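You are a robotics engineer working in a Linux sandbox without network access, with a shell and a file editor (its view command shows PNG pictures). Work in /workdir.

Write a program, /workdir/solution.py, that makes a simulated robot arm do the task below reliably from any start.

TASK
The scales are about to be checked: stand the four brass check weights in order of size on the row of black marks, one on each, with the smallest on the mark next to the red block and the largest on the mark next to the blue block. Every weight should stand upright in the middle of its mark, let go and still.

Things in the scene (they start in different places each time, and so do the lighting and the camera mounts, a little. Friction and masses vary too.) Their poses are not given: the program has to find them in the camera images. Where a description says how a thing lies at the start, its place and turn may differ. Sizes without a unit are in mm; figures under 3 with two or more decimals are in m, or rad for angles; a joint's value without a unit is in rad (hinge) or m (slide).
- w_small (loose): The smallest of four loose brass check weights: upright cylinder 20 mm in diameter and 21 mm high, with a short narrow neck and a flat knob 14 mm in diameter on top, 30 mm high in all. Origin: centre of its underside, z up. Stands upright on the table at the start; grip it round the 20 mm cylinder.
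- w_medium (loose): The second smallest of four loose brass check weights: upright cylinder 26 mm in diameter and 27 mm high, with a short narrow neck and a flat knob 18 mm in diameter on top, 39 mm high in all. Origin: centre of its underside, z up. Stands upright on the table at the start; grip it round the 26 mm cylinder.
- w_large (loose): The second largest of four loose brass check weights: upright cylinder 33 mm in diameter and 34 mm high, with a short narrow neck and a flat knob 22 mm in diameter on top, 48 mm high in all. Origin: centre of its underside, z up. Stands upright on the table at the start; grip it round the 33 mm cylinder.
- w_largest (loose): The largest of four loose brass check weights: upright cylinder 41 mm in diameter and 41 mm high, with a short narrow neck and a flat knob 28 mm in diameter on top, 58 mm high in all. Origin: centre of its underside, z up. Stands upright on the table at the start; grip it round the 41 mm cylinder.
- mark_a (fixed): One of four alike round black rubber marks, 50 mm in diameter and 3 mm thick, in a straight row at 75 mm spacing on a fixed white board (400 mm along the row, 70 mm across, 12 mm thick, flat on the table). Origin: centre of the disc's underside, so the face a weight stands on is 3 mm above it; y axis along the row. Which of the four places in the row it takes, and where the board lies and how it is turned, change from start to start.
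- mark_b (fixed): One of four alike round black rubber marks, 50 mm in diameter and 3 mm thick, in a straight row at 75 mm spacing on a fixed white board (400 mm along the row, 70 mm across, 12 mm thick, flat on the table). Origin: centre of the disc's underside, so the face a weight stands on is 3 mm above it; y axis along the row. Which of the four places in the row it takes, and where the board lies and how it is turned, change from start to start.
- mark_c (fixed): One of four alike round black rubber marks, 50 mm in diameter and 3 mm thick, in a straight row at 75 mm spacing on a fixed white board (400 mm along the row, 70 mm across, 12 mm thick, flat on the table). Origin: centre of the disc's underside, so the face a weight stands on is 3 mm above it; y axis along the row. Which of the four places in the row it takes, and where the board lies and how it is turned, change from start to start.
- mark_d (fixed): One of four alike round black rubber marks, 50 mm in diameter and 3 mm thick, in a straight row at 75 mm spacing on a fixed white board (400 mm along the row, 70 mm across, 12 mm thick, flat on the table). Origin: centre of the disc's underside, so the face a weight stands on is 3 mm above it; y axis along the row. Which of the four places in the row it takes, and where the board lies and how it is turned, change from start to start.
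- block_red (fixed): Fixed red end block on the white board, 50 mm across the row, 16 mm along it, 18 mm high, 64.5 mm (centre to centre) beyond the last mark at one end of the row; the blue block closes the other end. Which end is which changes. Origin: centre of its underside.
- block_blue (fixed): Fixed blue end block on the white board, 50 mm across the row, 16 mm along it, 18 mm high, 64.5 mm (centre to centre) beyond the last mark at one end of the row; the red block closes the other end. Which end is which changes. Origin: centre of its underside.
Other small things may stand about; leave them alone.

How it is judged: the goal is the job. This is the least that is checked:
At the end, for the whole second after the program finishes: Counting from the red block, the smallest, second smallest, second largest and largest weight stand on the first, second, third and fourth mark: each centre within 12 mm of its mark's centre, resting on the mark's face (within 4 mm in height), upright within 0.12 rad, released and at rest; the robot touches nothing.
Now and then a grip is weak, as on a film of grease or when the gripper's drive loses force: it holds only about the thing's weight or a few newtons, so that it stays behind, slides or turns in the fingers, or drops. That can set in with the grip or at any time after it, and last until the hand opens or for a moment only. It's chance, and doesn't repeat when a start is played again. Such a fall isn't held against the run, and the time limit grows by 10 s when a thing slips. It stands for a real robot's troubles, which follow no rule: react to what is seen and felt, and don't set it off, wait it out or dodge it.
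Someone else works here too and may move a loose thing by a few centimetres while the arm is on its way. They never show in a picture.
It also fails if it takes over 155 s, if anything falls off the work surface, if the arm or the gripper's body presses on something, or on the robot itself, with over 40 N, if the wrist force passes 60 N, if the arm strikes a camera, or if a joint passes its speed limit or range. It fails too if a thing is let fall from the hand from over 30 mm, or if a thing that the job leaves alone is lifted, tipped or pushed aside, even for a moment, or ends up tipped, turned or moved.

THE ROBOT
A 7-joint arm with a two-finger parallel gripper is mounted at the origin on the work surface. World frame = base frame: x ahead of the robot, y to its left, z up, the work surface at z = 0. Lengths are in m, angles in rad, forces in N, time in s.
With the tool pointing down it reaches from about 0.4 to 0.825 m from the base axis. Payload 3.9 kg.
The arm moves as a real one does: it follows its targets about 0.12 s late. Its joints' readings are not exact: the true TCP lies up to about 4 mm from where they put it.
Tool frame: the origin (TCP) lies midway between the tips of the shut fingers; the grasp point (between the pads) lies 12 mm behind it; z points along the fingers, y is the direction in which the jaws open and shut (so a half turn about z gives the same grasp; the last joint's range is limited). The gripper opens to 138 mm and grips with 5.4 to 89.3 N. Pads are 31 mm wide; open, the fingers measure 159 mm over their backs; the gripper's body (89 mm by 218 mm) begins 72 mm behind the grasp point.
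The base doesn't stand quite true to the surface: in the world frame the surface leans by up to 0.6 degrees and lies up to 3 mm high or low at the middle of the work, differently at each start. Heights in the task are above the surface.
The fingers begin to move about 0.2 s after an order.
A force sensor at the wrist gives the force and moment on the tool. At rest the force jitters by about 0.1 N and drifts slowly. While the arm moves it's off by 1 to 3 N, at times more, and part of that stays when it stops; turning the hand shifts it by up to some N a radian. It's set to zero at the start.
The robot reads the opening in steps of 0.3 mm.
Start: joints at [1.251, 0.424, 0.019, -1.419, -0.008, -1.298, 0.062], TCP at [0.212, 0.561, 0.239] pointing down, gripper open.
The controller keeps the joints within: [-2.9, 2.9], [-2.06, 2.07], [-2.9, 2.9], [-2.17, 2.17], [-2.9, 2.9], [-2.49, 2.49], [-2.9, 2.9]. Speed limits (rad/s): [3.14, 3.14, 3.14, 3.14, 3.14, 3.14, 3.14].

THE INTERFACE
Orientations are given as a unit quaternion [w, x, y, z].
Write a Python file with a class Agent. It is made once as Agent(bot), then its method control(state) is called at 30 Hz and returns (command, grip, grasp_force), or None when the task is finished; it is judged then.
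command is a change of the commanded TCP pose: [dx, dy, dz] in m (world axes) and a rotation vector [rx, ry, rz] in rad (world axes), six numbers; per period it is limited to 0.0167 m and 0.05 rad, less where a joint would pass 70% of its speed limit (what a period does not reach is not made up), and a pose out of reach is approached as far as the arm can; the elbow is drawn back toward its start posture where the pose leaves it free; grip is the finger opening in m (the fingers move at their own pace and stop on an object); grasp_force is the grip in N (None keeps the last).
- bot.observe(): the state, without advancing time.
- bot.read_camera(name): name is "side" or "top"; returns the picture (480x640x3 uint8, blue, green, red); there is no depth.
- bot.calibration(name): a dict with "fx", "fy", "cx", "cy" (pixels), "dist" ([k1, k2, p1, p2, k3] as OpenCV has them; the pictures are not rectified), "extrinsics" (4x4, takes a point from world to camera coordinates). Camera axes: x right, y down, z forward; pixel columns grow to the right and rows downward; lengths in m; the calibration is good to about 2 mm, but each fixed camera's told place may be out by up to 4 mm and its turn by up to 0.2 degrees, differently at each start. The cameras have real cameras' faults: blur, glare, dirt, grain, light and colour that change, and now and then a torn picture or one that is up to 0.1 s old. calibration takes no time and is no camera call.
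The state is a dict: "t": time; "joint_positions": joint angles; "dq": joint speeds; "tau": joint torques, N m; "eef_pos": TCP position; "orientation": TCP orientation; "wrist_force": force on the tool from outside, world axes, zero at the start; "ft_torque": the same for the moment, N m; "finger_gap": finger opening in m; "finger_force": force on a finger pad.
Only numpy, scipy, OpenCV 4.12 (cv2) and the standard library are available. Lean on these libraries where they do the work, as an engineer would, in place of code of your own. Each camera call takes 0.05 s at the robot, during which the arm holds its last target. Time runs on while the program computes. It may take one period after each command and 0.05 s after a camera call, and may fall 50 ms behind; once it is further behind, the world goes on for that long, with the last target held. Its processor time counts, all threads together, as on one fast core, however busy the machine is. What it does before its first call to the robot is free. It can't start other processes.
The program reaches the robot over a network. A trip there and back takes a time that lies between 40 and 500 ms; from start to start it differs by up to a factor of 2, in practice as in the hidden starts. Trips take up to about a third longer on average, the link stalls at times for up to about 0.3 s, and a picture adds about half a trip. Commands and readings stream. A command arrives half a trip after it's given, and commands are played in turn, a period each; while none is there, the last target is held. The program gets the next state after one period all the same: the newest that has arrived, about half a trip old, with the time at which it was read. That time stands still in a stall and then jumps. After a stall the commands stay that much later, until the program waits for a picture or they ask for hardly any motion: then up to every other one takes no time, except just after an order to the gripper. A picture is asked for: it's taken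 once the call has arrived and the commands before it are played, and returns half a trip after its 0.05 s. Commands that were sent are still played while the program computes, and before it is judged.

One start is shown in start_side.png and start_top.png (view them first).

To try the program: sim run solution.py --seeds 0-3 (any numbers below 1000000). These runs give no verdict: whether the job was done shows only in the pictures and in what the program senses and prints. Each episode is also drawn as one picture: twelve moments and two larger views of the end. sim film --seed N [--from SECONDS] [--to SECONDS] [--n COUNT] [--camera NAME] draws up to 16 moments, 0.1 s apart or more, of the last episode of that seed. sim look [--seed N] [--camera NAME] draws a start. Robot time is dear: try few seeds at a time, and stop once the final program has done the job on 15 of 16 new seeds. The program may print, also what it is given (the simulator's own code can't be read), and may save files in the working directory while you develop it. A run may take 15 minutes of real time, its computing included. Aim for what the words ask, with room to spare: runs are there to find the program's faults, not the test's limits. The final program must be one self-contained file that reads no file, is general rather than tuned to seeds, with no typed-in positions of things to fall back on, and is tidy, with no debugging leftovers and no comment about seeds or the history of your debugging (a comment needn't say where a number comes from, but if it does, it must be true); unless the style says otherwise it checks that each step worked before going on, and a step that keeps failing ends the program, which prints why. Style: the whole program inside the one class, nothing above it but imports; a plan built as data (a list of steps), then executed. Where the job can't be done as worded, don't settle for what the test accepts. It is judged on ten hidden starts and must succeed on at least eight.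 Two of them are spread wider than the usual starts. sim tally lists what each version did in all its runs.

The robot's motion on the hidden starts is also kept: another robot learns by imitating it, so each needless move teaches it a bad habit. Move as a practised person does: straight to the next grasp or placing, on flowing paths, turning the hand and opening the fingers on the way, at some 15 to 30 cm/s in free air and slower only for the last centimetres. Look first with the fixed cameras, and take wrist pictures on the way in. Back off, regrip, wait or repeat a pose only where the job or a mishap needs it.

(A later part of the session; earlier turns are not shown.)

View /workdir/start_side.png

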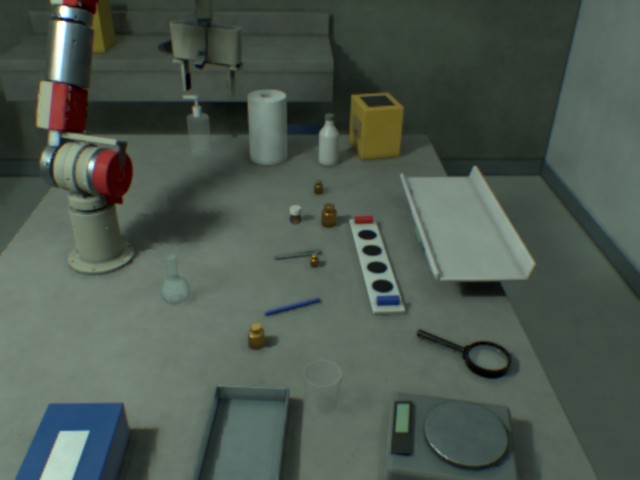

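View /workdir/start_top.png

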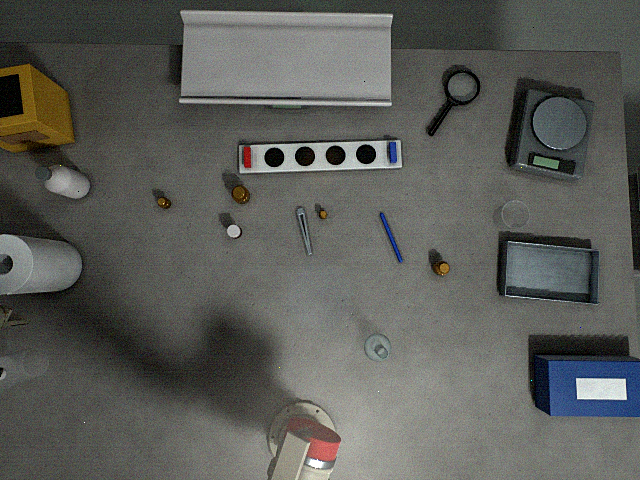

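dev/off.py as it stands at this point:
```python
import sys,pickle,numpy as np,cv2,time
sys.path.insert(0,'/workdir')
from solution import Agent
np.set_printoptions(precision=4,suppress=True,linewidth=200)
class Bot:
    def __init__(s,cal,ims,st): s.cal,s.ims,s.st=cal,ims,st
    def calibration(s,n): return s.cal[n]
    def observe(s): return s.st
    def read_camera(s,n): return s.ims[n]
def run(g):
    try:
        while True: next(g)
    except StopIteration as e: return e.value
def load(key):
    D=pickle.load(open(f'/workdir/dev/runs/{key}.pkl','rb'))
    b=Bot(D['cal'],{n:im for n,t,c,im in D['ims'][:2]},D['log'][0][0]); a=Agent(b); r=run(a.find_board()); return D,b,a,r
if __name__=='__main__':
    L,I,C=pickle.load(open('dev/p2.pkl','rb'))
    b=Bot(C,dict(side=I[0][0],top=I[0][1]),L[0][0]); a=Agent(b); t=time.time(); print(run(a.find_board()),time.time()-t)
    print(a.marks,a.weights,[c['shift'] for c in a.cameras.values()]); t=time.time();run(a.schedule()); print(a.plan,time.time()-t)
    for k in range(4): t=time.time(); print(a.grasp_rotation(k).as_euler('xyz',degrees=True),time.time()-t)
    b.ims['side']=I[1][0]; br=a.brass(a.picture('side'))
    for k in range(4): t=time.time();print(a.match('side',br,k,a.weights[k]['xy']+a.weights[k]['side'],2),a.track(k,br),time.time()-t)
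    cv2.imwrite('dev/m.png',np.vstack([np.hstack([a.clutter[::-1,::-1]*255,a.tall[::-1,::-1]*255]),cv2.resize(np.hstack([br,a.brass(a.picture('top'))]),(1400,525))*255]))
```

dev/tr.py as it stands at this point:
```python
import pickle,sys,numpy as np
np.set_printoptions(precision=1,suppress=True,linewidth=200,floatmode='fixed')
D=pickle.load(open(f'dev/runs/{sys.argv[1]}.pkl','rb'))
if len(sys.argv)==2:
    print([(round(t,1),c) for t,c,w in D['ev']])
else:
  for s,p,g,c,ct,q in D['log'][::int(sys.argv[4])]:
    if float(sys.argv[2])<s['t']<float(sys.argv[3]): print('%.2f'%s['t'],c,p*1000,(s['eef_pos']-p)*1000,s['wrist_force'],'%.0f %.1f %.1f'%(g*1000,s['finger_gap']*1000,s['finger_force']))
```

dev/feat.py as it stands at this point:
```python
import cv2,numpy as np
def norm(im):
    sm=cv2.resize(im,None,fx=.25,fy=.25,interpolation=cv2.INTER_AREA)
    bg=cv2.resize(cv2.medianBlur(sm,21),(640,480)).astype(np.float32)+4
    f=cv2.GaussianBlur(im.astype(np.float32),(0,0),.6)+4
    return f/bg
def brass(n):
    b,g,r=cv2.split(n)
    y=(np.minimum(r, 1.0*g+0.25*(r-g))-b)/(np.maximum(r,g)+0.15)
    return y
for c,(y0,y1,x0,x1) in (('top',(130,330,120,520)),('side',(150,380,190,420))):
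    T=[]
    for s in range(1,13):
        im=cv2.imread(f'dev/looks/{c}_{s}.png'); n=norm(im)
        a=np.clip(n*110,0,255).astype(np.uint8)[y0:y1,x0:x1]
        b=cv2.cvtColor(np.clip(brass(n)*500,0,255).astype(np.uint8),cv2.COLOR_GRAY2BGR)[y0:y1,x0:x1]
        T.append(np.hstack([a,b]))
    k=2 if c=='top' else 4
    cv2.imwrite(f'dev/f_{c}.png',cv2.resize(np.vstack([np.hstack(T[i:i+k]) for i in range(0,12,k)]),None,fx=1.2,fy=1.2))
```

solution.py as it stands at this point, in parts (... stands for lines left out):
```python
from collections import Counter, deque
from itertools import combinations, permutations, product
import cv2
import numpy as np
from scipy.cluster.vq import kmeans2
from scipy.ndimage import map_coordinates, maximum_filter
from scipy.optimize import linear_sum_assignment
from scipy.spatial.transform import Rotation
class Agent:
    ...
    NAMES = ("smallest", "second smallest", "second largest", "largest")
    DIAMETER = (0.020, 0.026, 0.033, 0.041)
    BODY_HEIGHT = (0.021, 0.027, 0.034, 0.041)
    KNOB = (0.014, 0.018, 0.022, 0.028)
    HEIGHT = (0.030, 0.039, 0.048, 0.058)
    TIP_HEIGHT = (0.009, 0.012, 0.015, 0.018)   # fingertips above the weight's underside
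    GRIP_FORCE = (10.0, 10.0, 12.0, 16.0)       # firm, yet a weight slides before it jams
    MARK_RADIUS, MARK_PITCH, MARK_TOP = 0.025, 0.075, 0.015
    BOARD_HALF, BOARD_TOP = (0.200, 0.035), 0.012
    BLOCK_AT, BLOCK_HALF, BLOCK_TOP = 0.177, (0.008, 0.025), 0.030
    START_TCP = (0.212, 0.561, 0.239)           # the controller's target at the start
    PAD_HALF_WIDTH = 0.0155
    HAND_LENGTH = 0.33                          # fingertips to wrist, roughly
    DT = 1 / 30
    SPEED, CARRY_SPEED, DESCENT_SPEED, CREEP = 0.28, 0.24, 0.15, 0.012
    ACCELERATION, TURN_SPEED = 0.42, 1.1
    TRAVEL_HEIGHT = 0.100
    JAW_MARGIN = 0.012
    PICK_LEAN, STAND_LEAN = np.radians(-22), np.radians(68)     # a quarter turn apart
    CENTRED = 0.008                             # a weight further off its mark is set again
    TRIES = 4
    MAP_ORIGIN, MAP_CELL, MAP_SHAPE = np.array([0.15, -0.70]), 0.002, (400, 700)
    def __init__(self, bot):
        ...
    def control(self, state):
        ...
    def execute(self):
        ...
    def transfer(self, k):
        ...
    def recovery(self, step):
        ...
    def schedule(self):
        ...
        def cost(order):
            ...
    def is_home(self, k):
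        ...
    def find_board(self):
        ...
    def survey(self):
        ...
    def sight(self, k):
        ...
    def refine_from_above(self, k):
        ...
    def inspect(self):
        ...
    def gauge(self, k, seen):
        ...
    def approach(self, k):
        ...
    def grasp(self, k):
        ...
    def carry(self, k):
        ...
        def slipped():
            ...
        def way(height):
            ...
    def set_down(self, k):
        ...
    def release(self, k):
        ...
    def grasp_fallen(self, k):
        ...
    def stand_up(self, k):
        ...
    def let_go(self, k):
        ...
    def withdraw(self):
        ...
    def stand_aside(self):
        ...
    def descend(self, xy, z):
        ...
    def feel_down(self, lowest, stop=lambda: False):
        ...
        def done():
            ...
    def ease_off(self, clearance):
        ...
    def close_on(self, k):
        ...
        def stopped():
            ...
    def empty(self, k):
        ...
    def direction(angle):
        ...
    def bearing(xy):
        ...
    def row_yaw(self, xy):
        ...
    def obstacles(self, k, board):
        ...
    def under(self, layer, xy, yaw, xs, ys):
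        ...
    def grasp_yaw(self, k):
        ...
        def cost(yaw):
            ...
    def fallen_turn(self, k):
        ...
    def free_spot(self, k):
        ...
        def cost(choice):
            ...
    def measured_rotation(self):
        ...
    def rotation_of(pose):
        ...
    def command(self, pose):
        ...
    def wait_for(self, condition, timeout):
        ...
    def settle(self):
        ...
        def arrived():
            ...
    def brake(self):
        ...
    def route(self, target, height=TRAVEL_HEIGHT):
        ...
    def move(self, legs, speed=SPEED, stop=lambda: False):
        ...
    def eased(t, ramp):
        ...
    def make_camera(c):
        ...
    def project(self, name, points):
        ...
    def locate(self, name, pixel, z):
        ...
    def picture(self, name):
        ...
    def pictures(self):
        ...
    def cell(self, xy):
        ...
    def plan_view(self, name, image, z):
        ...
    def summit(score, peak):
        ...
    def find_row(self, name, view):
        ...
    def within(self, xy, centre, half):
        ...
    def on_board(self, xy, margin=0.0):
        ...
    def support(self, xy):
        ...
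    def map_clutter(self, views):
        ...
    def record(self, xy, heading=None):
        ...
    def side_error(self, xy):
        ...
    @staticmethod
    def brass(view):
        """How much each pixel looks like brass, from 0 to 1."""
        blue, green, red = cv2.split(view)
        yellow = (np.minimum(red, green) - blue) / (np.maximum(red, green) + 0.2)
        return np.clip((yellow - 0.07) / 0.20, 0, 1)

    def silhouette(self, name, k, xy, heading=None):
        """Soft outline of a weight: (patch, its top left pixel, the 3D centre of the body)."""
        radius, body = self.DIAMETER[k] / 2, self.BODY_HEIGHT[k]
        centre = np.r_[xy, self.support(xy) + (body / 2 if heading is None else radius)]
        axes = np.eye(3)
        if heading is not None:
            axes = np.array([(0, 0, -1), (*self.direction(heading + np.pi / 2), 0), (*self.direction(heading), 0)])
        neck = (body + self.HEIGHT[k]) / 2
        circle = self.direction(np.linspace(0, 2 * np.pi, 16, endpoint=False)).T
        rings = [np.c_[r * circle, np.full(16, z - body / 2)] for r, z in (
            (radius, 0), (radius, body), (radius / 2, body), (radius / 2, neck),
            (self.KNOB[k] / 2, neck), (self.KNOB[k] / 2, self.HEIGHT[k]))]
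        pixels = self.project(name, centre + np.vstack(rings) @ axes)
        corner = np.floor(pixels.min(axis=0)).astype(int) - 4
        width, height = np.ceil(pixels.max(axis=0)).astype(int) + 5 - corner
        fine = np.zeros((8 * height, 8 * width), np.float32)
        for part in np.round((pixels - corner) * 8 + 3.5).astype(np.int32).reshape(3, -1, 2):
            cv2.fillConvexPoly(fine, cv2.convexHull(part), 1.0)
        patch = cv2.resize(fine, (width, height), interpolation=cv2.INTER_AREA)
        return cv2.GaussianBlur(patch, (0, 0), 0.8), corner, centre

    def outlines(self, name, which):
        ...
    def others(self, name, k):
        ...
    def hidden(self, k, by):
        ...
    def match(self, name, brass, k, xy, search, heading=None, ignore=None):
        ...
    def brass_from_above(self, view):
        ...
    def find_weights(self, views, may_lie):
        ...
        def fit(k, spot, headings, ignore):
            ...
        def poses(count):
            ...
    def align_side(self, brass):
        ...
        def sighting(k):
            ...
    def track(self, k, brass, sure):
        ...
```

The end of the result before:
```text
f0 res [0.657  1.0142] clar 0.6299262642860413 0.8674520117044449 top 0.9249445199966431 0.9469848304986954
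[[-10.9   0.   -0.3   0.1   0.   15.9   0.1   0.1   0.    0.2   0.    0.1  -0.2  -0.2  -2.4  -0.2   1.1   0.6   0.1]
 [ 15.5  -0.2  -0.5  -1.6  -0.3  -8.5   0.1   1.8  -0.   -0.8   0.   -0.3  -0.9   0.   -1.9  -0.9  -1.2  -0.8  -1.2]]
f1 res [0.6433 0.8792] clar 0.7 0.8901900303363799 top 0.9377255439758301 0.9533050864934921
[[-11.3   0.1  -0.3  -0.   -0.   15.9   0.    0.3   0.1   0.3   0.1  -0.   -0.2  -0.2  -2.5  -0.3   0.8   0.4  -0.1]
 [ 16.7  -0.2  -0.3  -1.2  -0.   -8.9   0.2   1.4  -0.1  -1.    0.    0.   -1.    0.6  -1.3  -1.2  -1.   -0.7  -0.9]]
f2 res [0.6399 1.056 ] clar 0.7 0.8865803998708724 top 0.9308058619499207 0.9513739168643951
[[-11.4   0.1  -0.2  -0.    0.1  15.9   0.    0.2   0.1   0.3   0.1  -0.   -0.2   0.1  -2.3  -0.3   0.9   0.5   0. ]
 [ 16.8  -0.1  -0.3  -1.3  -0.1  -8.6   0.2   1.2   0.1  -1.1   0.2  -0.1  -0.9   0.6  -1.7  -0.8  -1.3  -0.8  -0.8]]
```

```bash
cd /workdir; python3 - <<'E'
s=open('solution.py').read()
a=s.index("        yellow = (np.minimum"); b=s.index("    def silhouette")
s=s[:a]+'''        yellow = np.sqrt(np.maximum(green - blue, 0) * np.maximum(red - blue, 0)) / (np.maximum(red, green) + 0.2)
        return np.clip((yellow - 0.10) / 0.22, 0, 1)

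'''+s[b:]
open('solution.py','w').write(s)
E
python3 - <<'E'
import sys; sys.path.insert(0,'dev')
from off import *
from scipy.optimize import linear_sum_assignment as L
D,b,a,r=load('56312'); T=[];U=[]
for s in range(1,25):
    b.ims={c:cv2.imread(f'dev/looks/{c}_{s}.png') for c in('top','side')}
    v=a.pictures(); row=a.find_row('top',v['top'])
    a.marks=row[0]+np.outer(np.arange(4)-1.5,row[1])*.075; a.row=row[1]
    br,sp=a.brass_from_above(v['top'])
    M=np.array([[a.match('top',br,k,p,6)[1] for p in sp] for k in range(4)])
    c=L(M,maximize=True)[1]
    print(s,len(sp),M[range(4),c].round(2),M[:,c].argmax(0),[(sp[i].round(2).tolist(),M[:,i].max().round(2)) for i in range(len(sp)) if i not in c])
    if s in(2,4,5,6,9,12,16,24): T.append(np.hstack([br[100:330,90:550],a.brass(v['side'])[140:370,190:420]]))
cv2.imwrite('dev/m.png',np.uint8(255*cv2.resize(np.vstack([np.hstack(T[i:i+2]) for i in range(0,8,2)]),None,fx=1.4,fy=1.4)))
E
```

View /workdir/dev/m.png

```text
1 4 [0.91 0.93 0.92 0.93] [0 1 2 3] []
2 5 [0.95 0.94 0.96 0.95] [0 1 2 3] [([0.28, 0.69], np.float64(0.58))]
3 4 [0.94 0.93 0.94 0.93] [0 1 2 3] []
4 4 [0.94 0.94 0.96 0.94] [0 1 2 3] []
5 4 [0.91 0.94 0.94 0.94] [0 1 2 3] []
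6 5 [0.92 0.94 0.96 0.95] [0 1 2 3] [([0.25, 0.69], np.float64(0.62))]
7 4 [0.95 0.95 0.96 0.95] [0 1 2 3] []
8 5 [0.94 0.94 0.96 0.96] [0 1 2 3] [([0.27, 0.68], np.float64(0.82))]
9 4 [0.88 0.94 0.92 0.86] [0 1 2 2] []
10 4 [0.93 0.94 0.96 0.95] [0 1 2 3] []
11 4 [0.88 0.89 0.87 0.85] [0 0 1 2] []
12 4 [0.94 0.95 0.95 0.93] [0 1 2 3] []
13 5 [0.93 0.94 0.95 0.94] [0 1 2 3] [([0.23, 0.69], np.float64(0.47))]
14 4 [0.93 0.93 0.94 0.95] [0 1 2 3] []
15 4 [0.94 0.95 0.96 0.95] [0 1 2 3] []
16 4 [0.93 0.94 0.96 0.94] [0 1 2 3] []
17 4 [0.92 0.85 0.94 0.96] [0 0 2 3] []
18 4 [0.93 0.93 0.94 0.94] [0 1 2 3] []
19 4 [0.94 0.94 0.95 0.96] [0 1 2 3] []
20 4 [0.93 0.93 0.95 0.93] [0 1 2 3] []
21 4 [0.94 0.95 0.96 0.95] [0 1 2 3] []
22 4 [0.92 0.95 0.95 0.96] [0 1 2 3] []
23 5 [0.93 0.95 0.95 0.96] [0 1 2 3] [([0.79, 0.02], np.float64(0.72))]
24 6 [0.94 0.95 0.96 0.95] [0 1 2 3] [([0.41, 0.57], np.float64(0.6)), ([0.45, 0.55], np.float64(0.55))]
```

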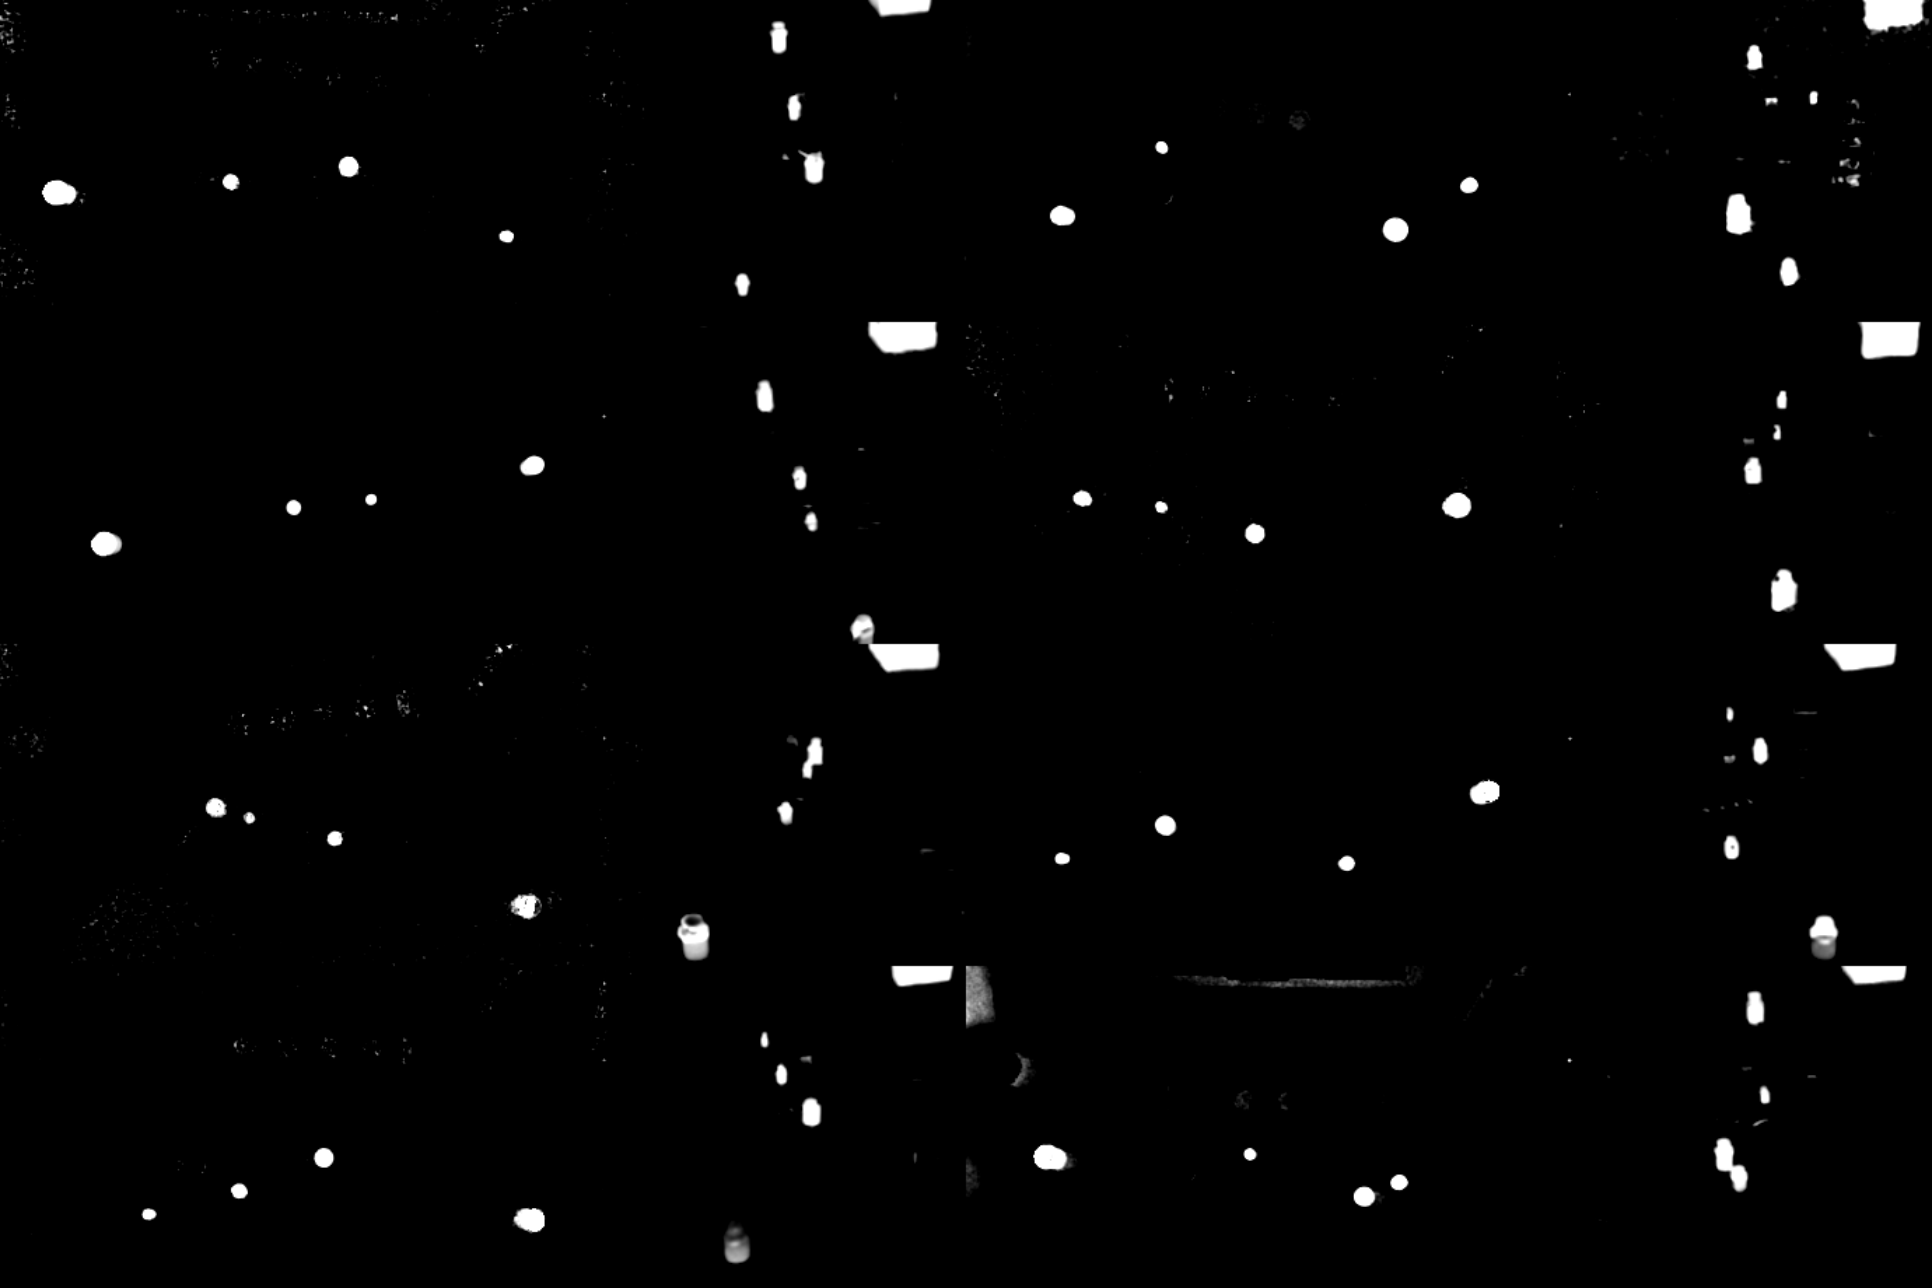

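```bash
cd /workdir; cat > dev/drop.py <<'E'

_Log=Agent
class Agent(_Log):
    n=0; dropped=0
    def control(s,st):
        r=super().control(st)
        if r is None: return r
        if s.cur and s.cur[0]=='carry' and s.cur[1]==DROPK[int(abs(s.cal['top']['extrinsics'][0][3])*1e7)%len(DROPK)] and s.n<9:
            d=np.linalg.norm(s.pose[:2]-s.weights[s.cur[1]]['xy'])
            if d>DROPD or s.n:
                s.n+=1; return r[0],s.DIAMETER[s.cur[1]]+.008,r[2]
        return r
E
cat > dev/godrop.sh <<'E'
(cat solution.py dev/tail.py dev/drop.py; echo "DROPK=$2; DROPD=$3") > dev/dbgdrop.py; sim run dev/dbgdrop.py --seeds $1
E
bash dev/godrop.sh 5-6 "[0]" 0.01;  bash dev/godrop.sh 9 "[3]" 0.02
```

```text
seed 5: ran (76.48 s, 2.58 s of it while the program computed)
  peaks (forces smoothed over 0.04 s; joint_speed as a share of its limit): {'wrist_N': 21.41, 'joint_speed': 0.56}
  printed:
    23.9 s, carry: the smallest weight slipped out of the fingers.
    33.5 s, grasp_fallen: the fingers closed to 44 mm on the smallest weight.
    52.4 s, grasp_fallen: the fingers closed to 47 mm on the smallest weight.
    63.8 s, grasp_fallen: the fingers closed to 47 mm on the smallest weight.
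    75.0 s, grasp_fallen: the fingers closed to 47 mm on the smallest weight.
    Stopping: grasp_fallen has failed 4 times.
    key 78997 err [[-63.0, -36.7], [-0.2, 0.2], [3.5, -0.1], [-1.5, 0.4]] bias [-0.0129 -0.1578]
seed 6: ran (56.05 s, 3.67 s of it while the program computed)
  peaks (forces smoothed over 0.04 s; joint_speed as a share of its limit): {'wrist_N': 20.67, 'joint_speed': 0.63}
  printed:
    15.3 s, carry: the smallest weight slipped out of the fingers.
    25.3 s, grasp_fallen: the fingers closed to 55 mm on the smallest weight.
    35.1 s, grasp_fallen: the fingers closed to 55 mm on the smallest weight.
    44.8 s, grasp_fallen: the fingers closed to 55 mm on the smallest weight.
    54.5 s, grasp_fallen: the fingers closed to 53 mm on the smallest weight.
    Stopping: grasp_fallen has failed 4 times.
    key 64667 err [[-125.6, 70.1], [2.3, -1.0], [-239.0, 59.0], [-184.2, -210.8]] bias [0.0359 0.8486]
seed 5 drawn, picture: /workdir/pics/film_11_5.png
seed 6 drawn, picture: /workdir/pics/film_11_6.png
2 run
seed 9: ran (55.63 s, 3.15 s of it while the program computed)
  peaks (forces smoothed over 0.04 s; joint_speed as a share of its limit): {'wrist_N': 13.76, 'joint_speed': 0.53}; upsets: ['w_small was moved 22 mm at 2.6 s']
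  printed:
    3.2 s: the smallest weight has moved by 24 mm.
    17.0 s, carry: the largest weight slipped out of the fingers.
    25.7 s, grasp_fallen: the fingers closed to 65 mm on the largest weight.
    35.2 s, grasp_fallen: the fingers closed to 65 mm on the largest weight.
    44.5 s, grasp_fallen: the fingers closed to 65 mm on the largest weight.
    54.2 s, grasp_fallen: the fingers closed to 65 mm on the largest weight.
    Stopping: grasp_fallen has failed 4 times.
    key 85784 err [[1.0, 0.5], [-223.1, -13.3], [-157.6, 117.5], [-219.4, -406.6]] bias [-0.0644  0.6478]
seed 9 drawn, picture: /workdir/pics/film_12_9.png
1 run
```

```bash
cd /workdir; python3 dev/tr.py 64667 22.8 25.8 2; python3 - <<'E'
import sys; sys.path.insert(0,'dev')
from off import *
T=[]
for key,k in (('78997',0),('64667',0),('85784',3)):
    D,b,a,r=load(key); R=[]
    sv=[(n,t,im) for n,t,c,im in D['ims'] if c[0]=='survey']
    for i in (0,2):
        b.ims={n:im for n,t,im in sv[i:i+2]}; a.find_weights(a.pictures(),True); w=a.weights[k]; print(key,w)
        for n in('top','side'):
            u,v=a.project(n,np.r_[w['xy'],0.015])[0].astype(int); m=a.outlines(n,[k])
            c=cv2.resize(b.ims[n][v-30:v+30,u-30:u+30],None,fx=7,fy=7,interpolation=cv2.INTER_CUBIC); mm=cv2.resize(m[v-30:v+30,u-30:u+30],None,fx=7,fy=7)
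            cv2.drawContours(c,cv2.findContours(np.uint8(mm>.5),0,1)[0],-1,(0,255,0),1); R.append(c)
    T.append(np.hstack(R))
cv2.imwrite('dev/m.png',np.vstack(T))
E
```

View /workdir/dev/m.png

```text
22.86 ('approach', 0) [555.3 179.9 100.1] [-19.4   6.2   5.7] [ 0.5  1.6 -0.5] 55 54.8 0.0
22.93 ('approach', 0) [555.7 179.6 100.0] [-10.6  -3.4   2.9] [-0.5 -1.4 -0.4] 55 54.8 0.0
23.00 ('approach', 0) [555.7 179.6 100.0] [-4.0 -8.2  0.4] [-0.0  0.8  0.6] 55 54.8 0.0
23.41 ('grasp_fallen', 0) [555.7 179.6  99.7] [ 1.8 -4.1 -0.5] [-1.7 -0.1  0.0] 55 54.8 0.0
23.48 ('grasp_fallen', 0) [555.7 179.6  97.9] [ 0.9 -1.5  1.5] [-1.2  0.2  0.7] 55 54.8 0.0
23.54 ('grasp_fallen', 0) [555.7 179.6  93.4] [0.1 1.0 6.1] [-1.5 -0.6  0.5] 55 54.8 0.0
23.61 ('grasp_fallen', 0) [555.7 179.6  86.1] [-0.6  3.1 13.4] [-1.2 -0.6  0.6] 55 54.8 0.0
23.68 ('grasp_fallen', 0) [555.7 179.6  76.8] [-1.4  6.0 22.9] [-1.3 -0.6  0.9] 55 54.8 0.0
23.74 ('grasp_fallen', 0) [555.7 179.6  66.8] [-1.7  6.2 32.8] [-1.7  0.0 -0.2] 55 54.8 0.0
23.81 ('grasp_fallen', 0) [555.7 179.6  56.8] [-1.6  5.1 41.8] [-2.2 -0.1  1.2] 55 54.8 0.0
23.88 ('grasp_fallen', 0) [555.7 179.6  46.8] [ 0.4  4.4 48.5] [-1.9  0.6  1.1] 55 54.8 0.0
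23.94 ('grasp_fallen', 0) [555.7 179.6  36.8] [ 3.4  3.9 52.8] [0.2 0.9 1.3] 55 54.8 0.0
24.01 ('grasp_fallen', 0) [555.7 179.6  27.5] [ 3.7  2.7 53.3] [0.2 0.9 0.1] 55 54.8 0.0
24.07 ('grasp_fallen', 0) [555.7 179.6  20.3] [ 2.7  1.8 49.9] [-0.7  0.3 -0.0] 55 54.8 0.0
24.14 ('grasp_fallen', 0) [555.7 179.6  15.9] [ 2.1  1.3 43.9] [-0.7 -1.2  0.6] 55 54.8 0.0
24.22 ('grasp_fallen', 0) [555.7 179.6  14.1] [ 1.5  0.9 34.0] [-2.0 -0.8  0.1] 55 54.8 0.0
24.27 ('grasp_fallen', 0) [555.7 179.6  13.8] [ 1.1  0.7 25.4] [-1.2 -0.7 -0.4] 55 54.8 0.0
24.34 ('grasp_fallen', 0) [555.7 179.6  13.0] [ 0.8  0.6 16.7] [-1.6 -0.2  0.7] 55 54.8 0.0
24.41 ('grasp_fallen', 0) [555.7 179.6  12.2] [0.4 0.3 9.8] [-2.4 -0.0 -0.6] 55 54.8 0.0
24.48 ('grasp_fallen', 0) [555.7 179.6  11.4] [0.3 0.1 5.4] [-2.0 -0.2 -1.5] 55 54.8 0.0
24.54 ('grasp_fallen', 0) [555.7 179.6  10.6] [ 0.4 -0.2  3.7] [-1.6 -0.1 -0.4] 55 54.8 0.0
24.61 ('grasp_fallen', 0) [555.7 179.6   9.8] [ 0.7 -0.2  3.8] [-1.2  0.3  0.2] 55 54.8 0.0
24.68 ('grasp_fallen', 0) [555.7 179.6   9.0] [0.7 0.1 4.0] [-1.3  0.1 -0.1] 55 54.8 0.0
24.73 ('grasp_fallen', 0) [555.7 179.6   8.2] [0.7 0.1 4.1] [-1.8  0.0  0.3] 55 54.8 0.0
24.81 ('grasp_fallen', 0) [555.7 179.6   7.4] [0.7 0.2 4.0] [-2.1 -0.1  0.5] 55 54.8 0.0
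24.88 ('grasp_fallen', 0) [555.7 179.6   6.6] [0.7 0.2 4.0] [-1.5 -0.2  0.2] 55 54.8 0.0
24.94 ('grasp_fallen', 0) [555.7 179.6   5.8] [0.7 0.2 4.0] [-1.0 -0.3  0.3] 55 54.8 0.0
25.01 ('grasp_fallen', 0) [555.7 179.6   5.0] [0.7 0.2 3.9] [-1.8 -0.0  0.1] 55 54.8 0.0
25.07 ('grasp_fallen', 0) [555.7 179.6   4.2] [0.7 0.2 4.4] [-1.1 -0.2  3.8] 55 54.8 1.6
25.14 ('grasp_fallen', 0) [555.7 179.6   7.3] [0.6 0.2 1.1] [-1.4 -0.4  8.4] 55 54.8 4.1
25.21 ('grasp_fallen', 0) [555.7 179.6  10.5] [ 0.6  0.2 -2.1] [-1.1 -0.4 11.8] 55 54.8 5.6
25.27 ('grasp_fallen', 0) [555.7 179.6  10.5] [ 0.6  0.2 -2.2] [-0.7 -0.3 14.1] 0 54.8 6.8
25.34 ('stand_aside',) [555.7 179.6  10.5] [ 0.6  0.2 -2.3] [ 0.1 -0.2 16.8] 44 54.8 8.2
25.41 ('stand_aside',) [555.7 179.6  11.1] [ 0.6  0.2 -2.9] [ 0.4  0.1 16.9] 44 54.8 8.2
25.48 ('stand_aside',) [555.7 179.6  13.2] [ 0.6  0.2 -5.0] [ 0.6  0.0 17.2] 44 54.8 8.3
25.54 ('stand_aside',) [555.7 179.6  17.7] [ 0.6  0.2 -9.5] [ 1.4  0.1 16.1] 44 54.8 7.8
25.61 ('stand_aside',) [555.7 179.6  25.0] [  0.6   0.2 -16.8] [ 1.8  0.4 15.3] 44 54.8 7.6
25.68 ('stand_aside',) [555.7 179.6  35.2] [  0.4  -0.1 -26.9] [ 1.8 -0.2 14.8] 44 52.8 6.9
25.74 ('stand_aside',) [555.7 179.6  47.9] [ -0.6  -0.5 -39.5] [ 0.3  0.5 13.3] 44 40.3 6.6
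78997 {'xy': array([ 0.5108, -0.1267]), 'heading': np.float64(5.375614096142535), 'side': array([-0.0007,  0.0004]), 'clarity': 0.7612108588218689, 'upset': False, 'margin': 0.012}
78997 {'xy': array([ 0.5075, -0.1257]), 'heading': np.float64(5.585053606381854), 'side': array([-0.0006,  0.0014]), 'clarity': 0.8457587361335754, 'upset': False, 'margin': 0.012}
64667 {'xy': array([0.5557, 0.1788]), 'heading': np.float64(0.13962634015954636), 'side': array([0.0009, 0.0041]), 'clarity': 0.8658091425895691, 'upset': False, 'margin': 0.012}
64667 {'xy': array([0.5555, 0.1788]), 'heading': np.float64(0.13962634015954636), 'side': array([0.001 , 0.0041]), 'clarity': 0.8651496171951294, 'upset': False, 'margin': 0.012}
85784 {'xy': array([ 0.4487, -0.2984]), 'heading': np.float64(0.06981317007977318), 'side': array([0.0014, 0.0068]), 'clarity': 0.9007607698440552, 'upset': False, 'margin': 0.012}
85784 {'xy': array([ 0.4488, -0.2974]), 'heading': np.float64(0.06981317007977318), 'side': array([0.0015, 0.007 ]), 'clarity': 0.912588357925415, 'upset': False, 'margin': 0.012}
```

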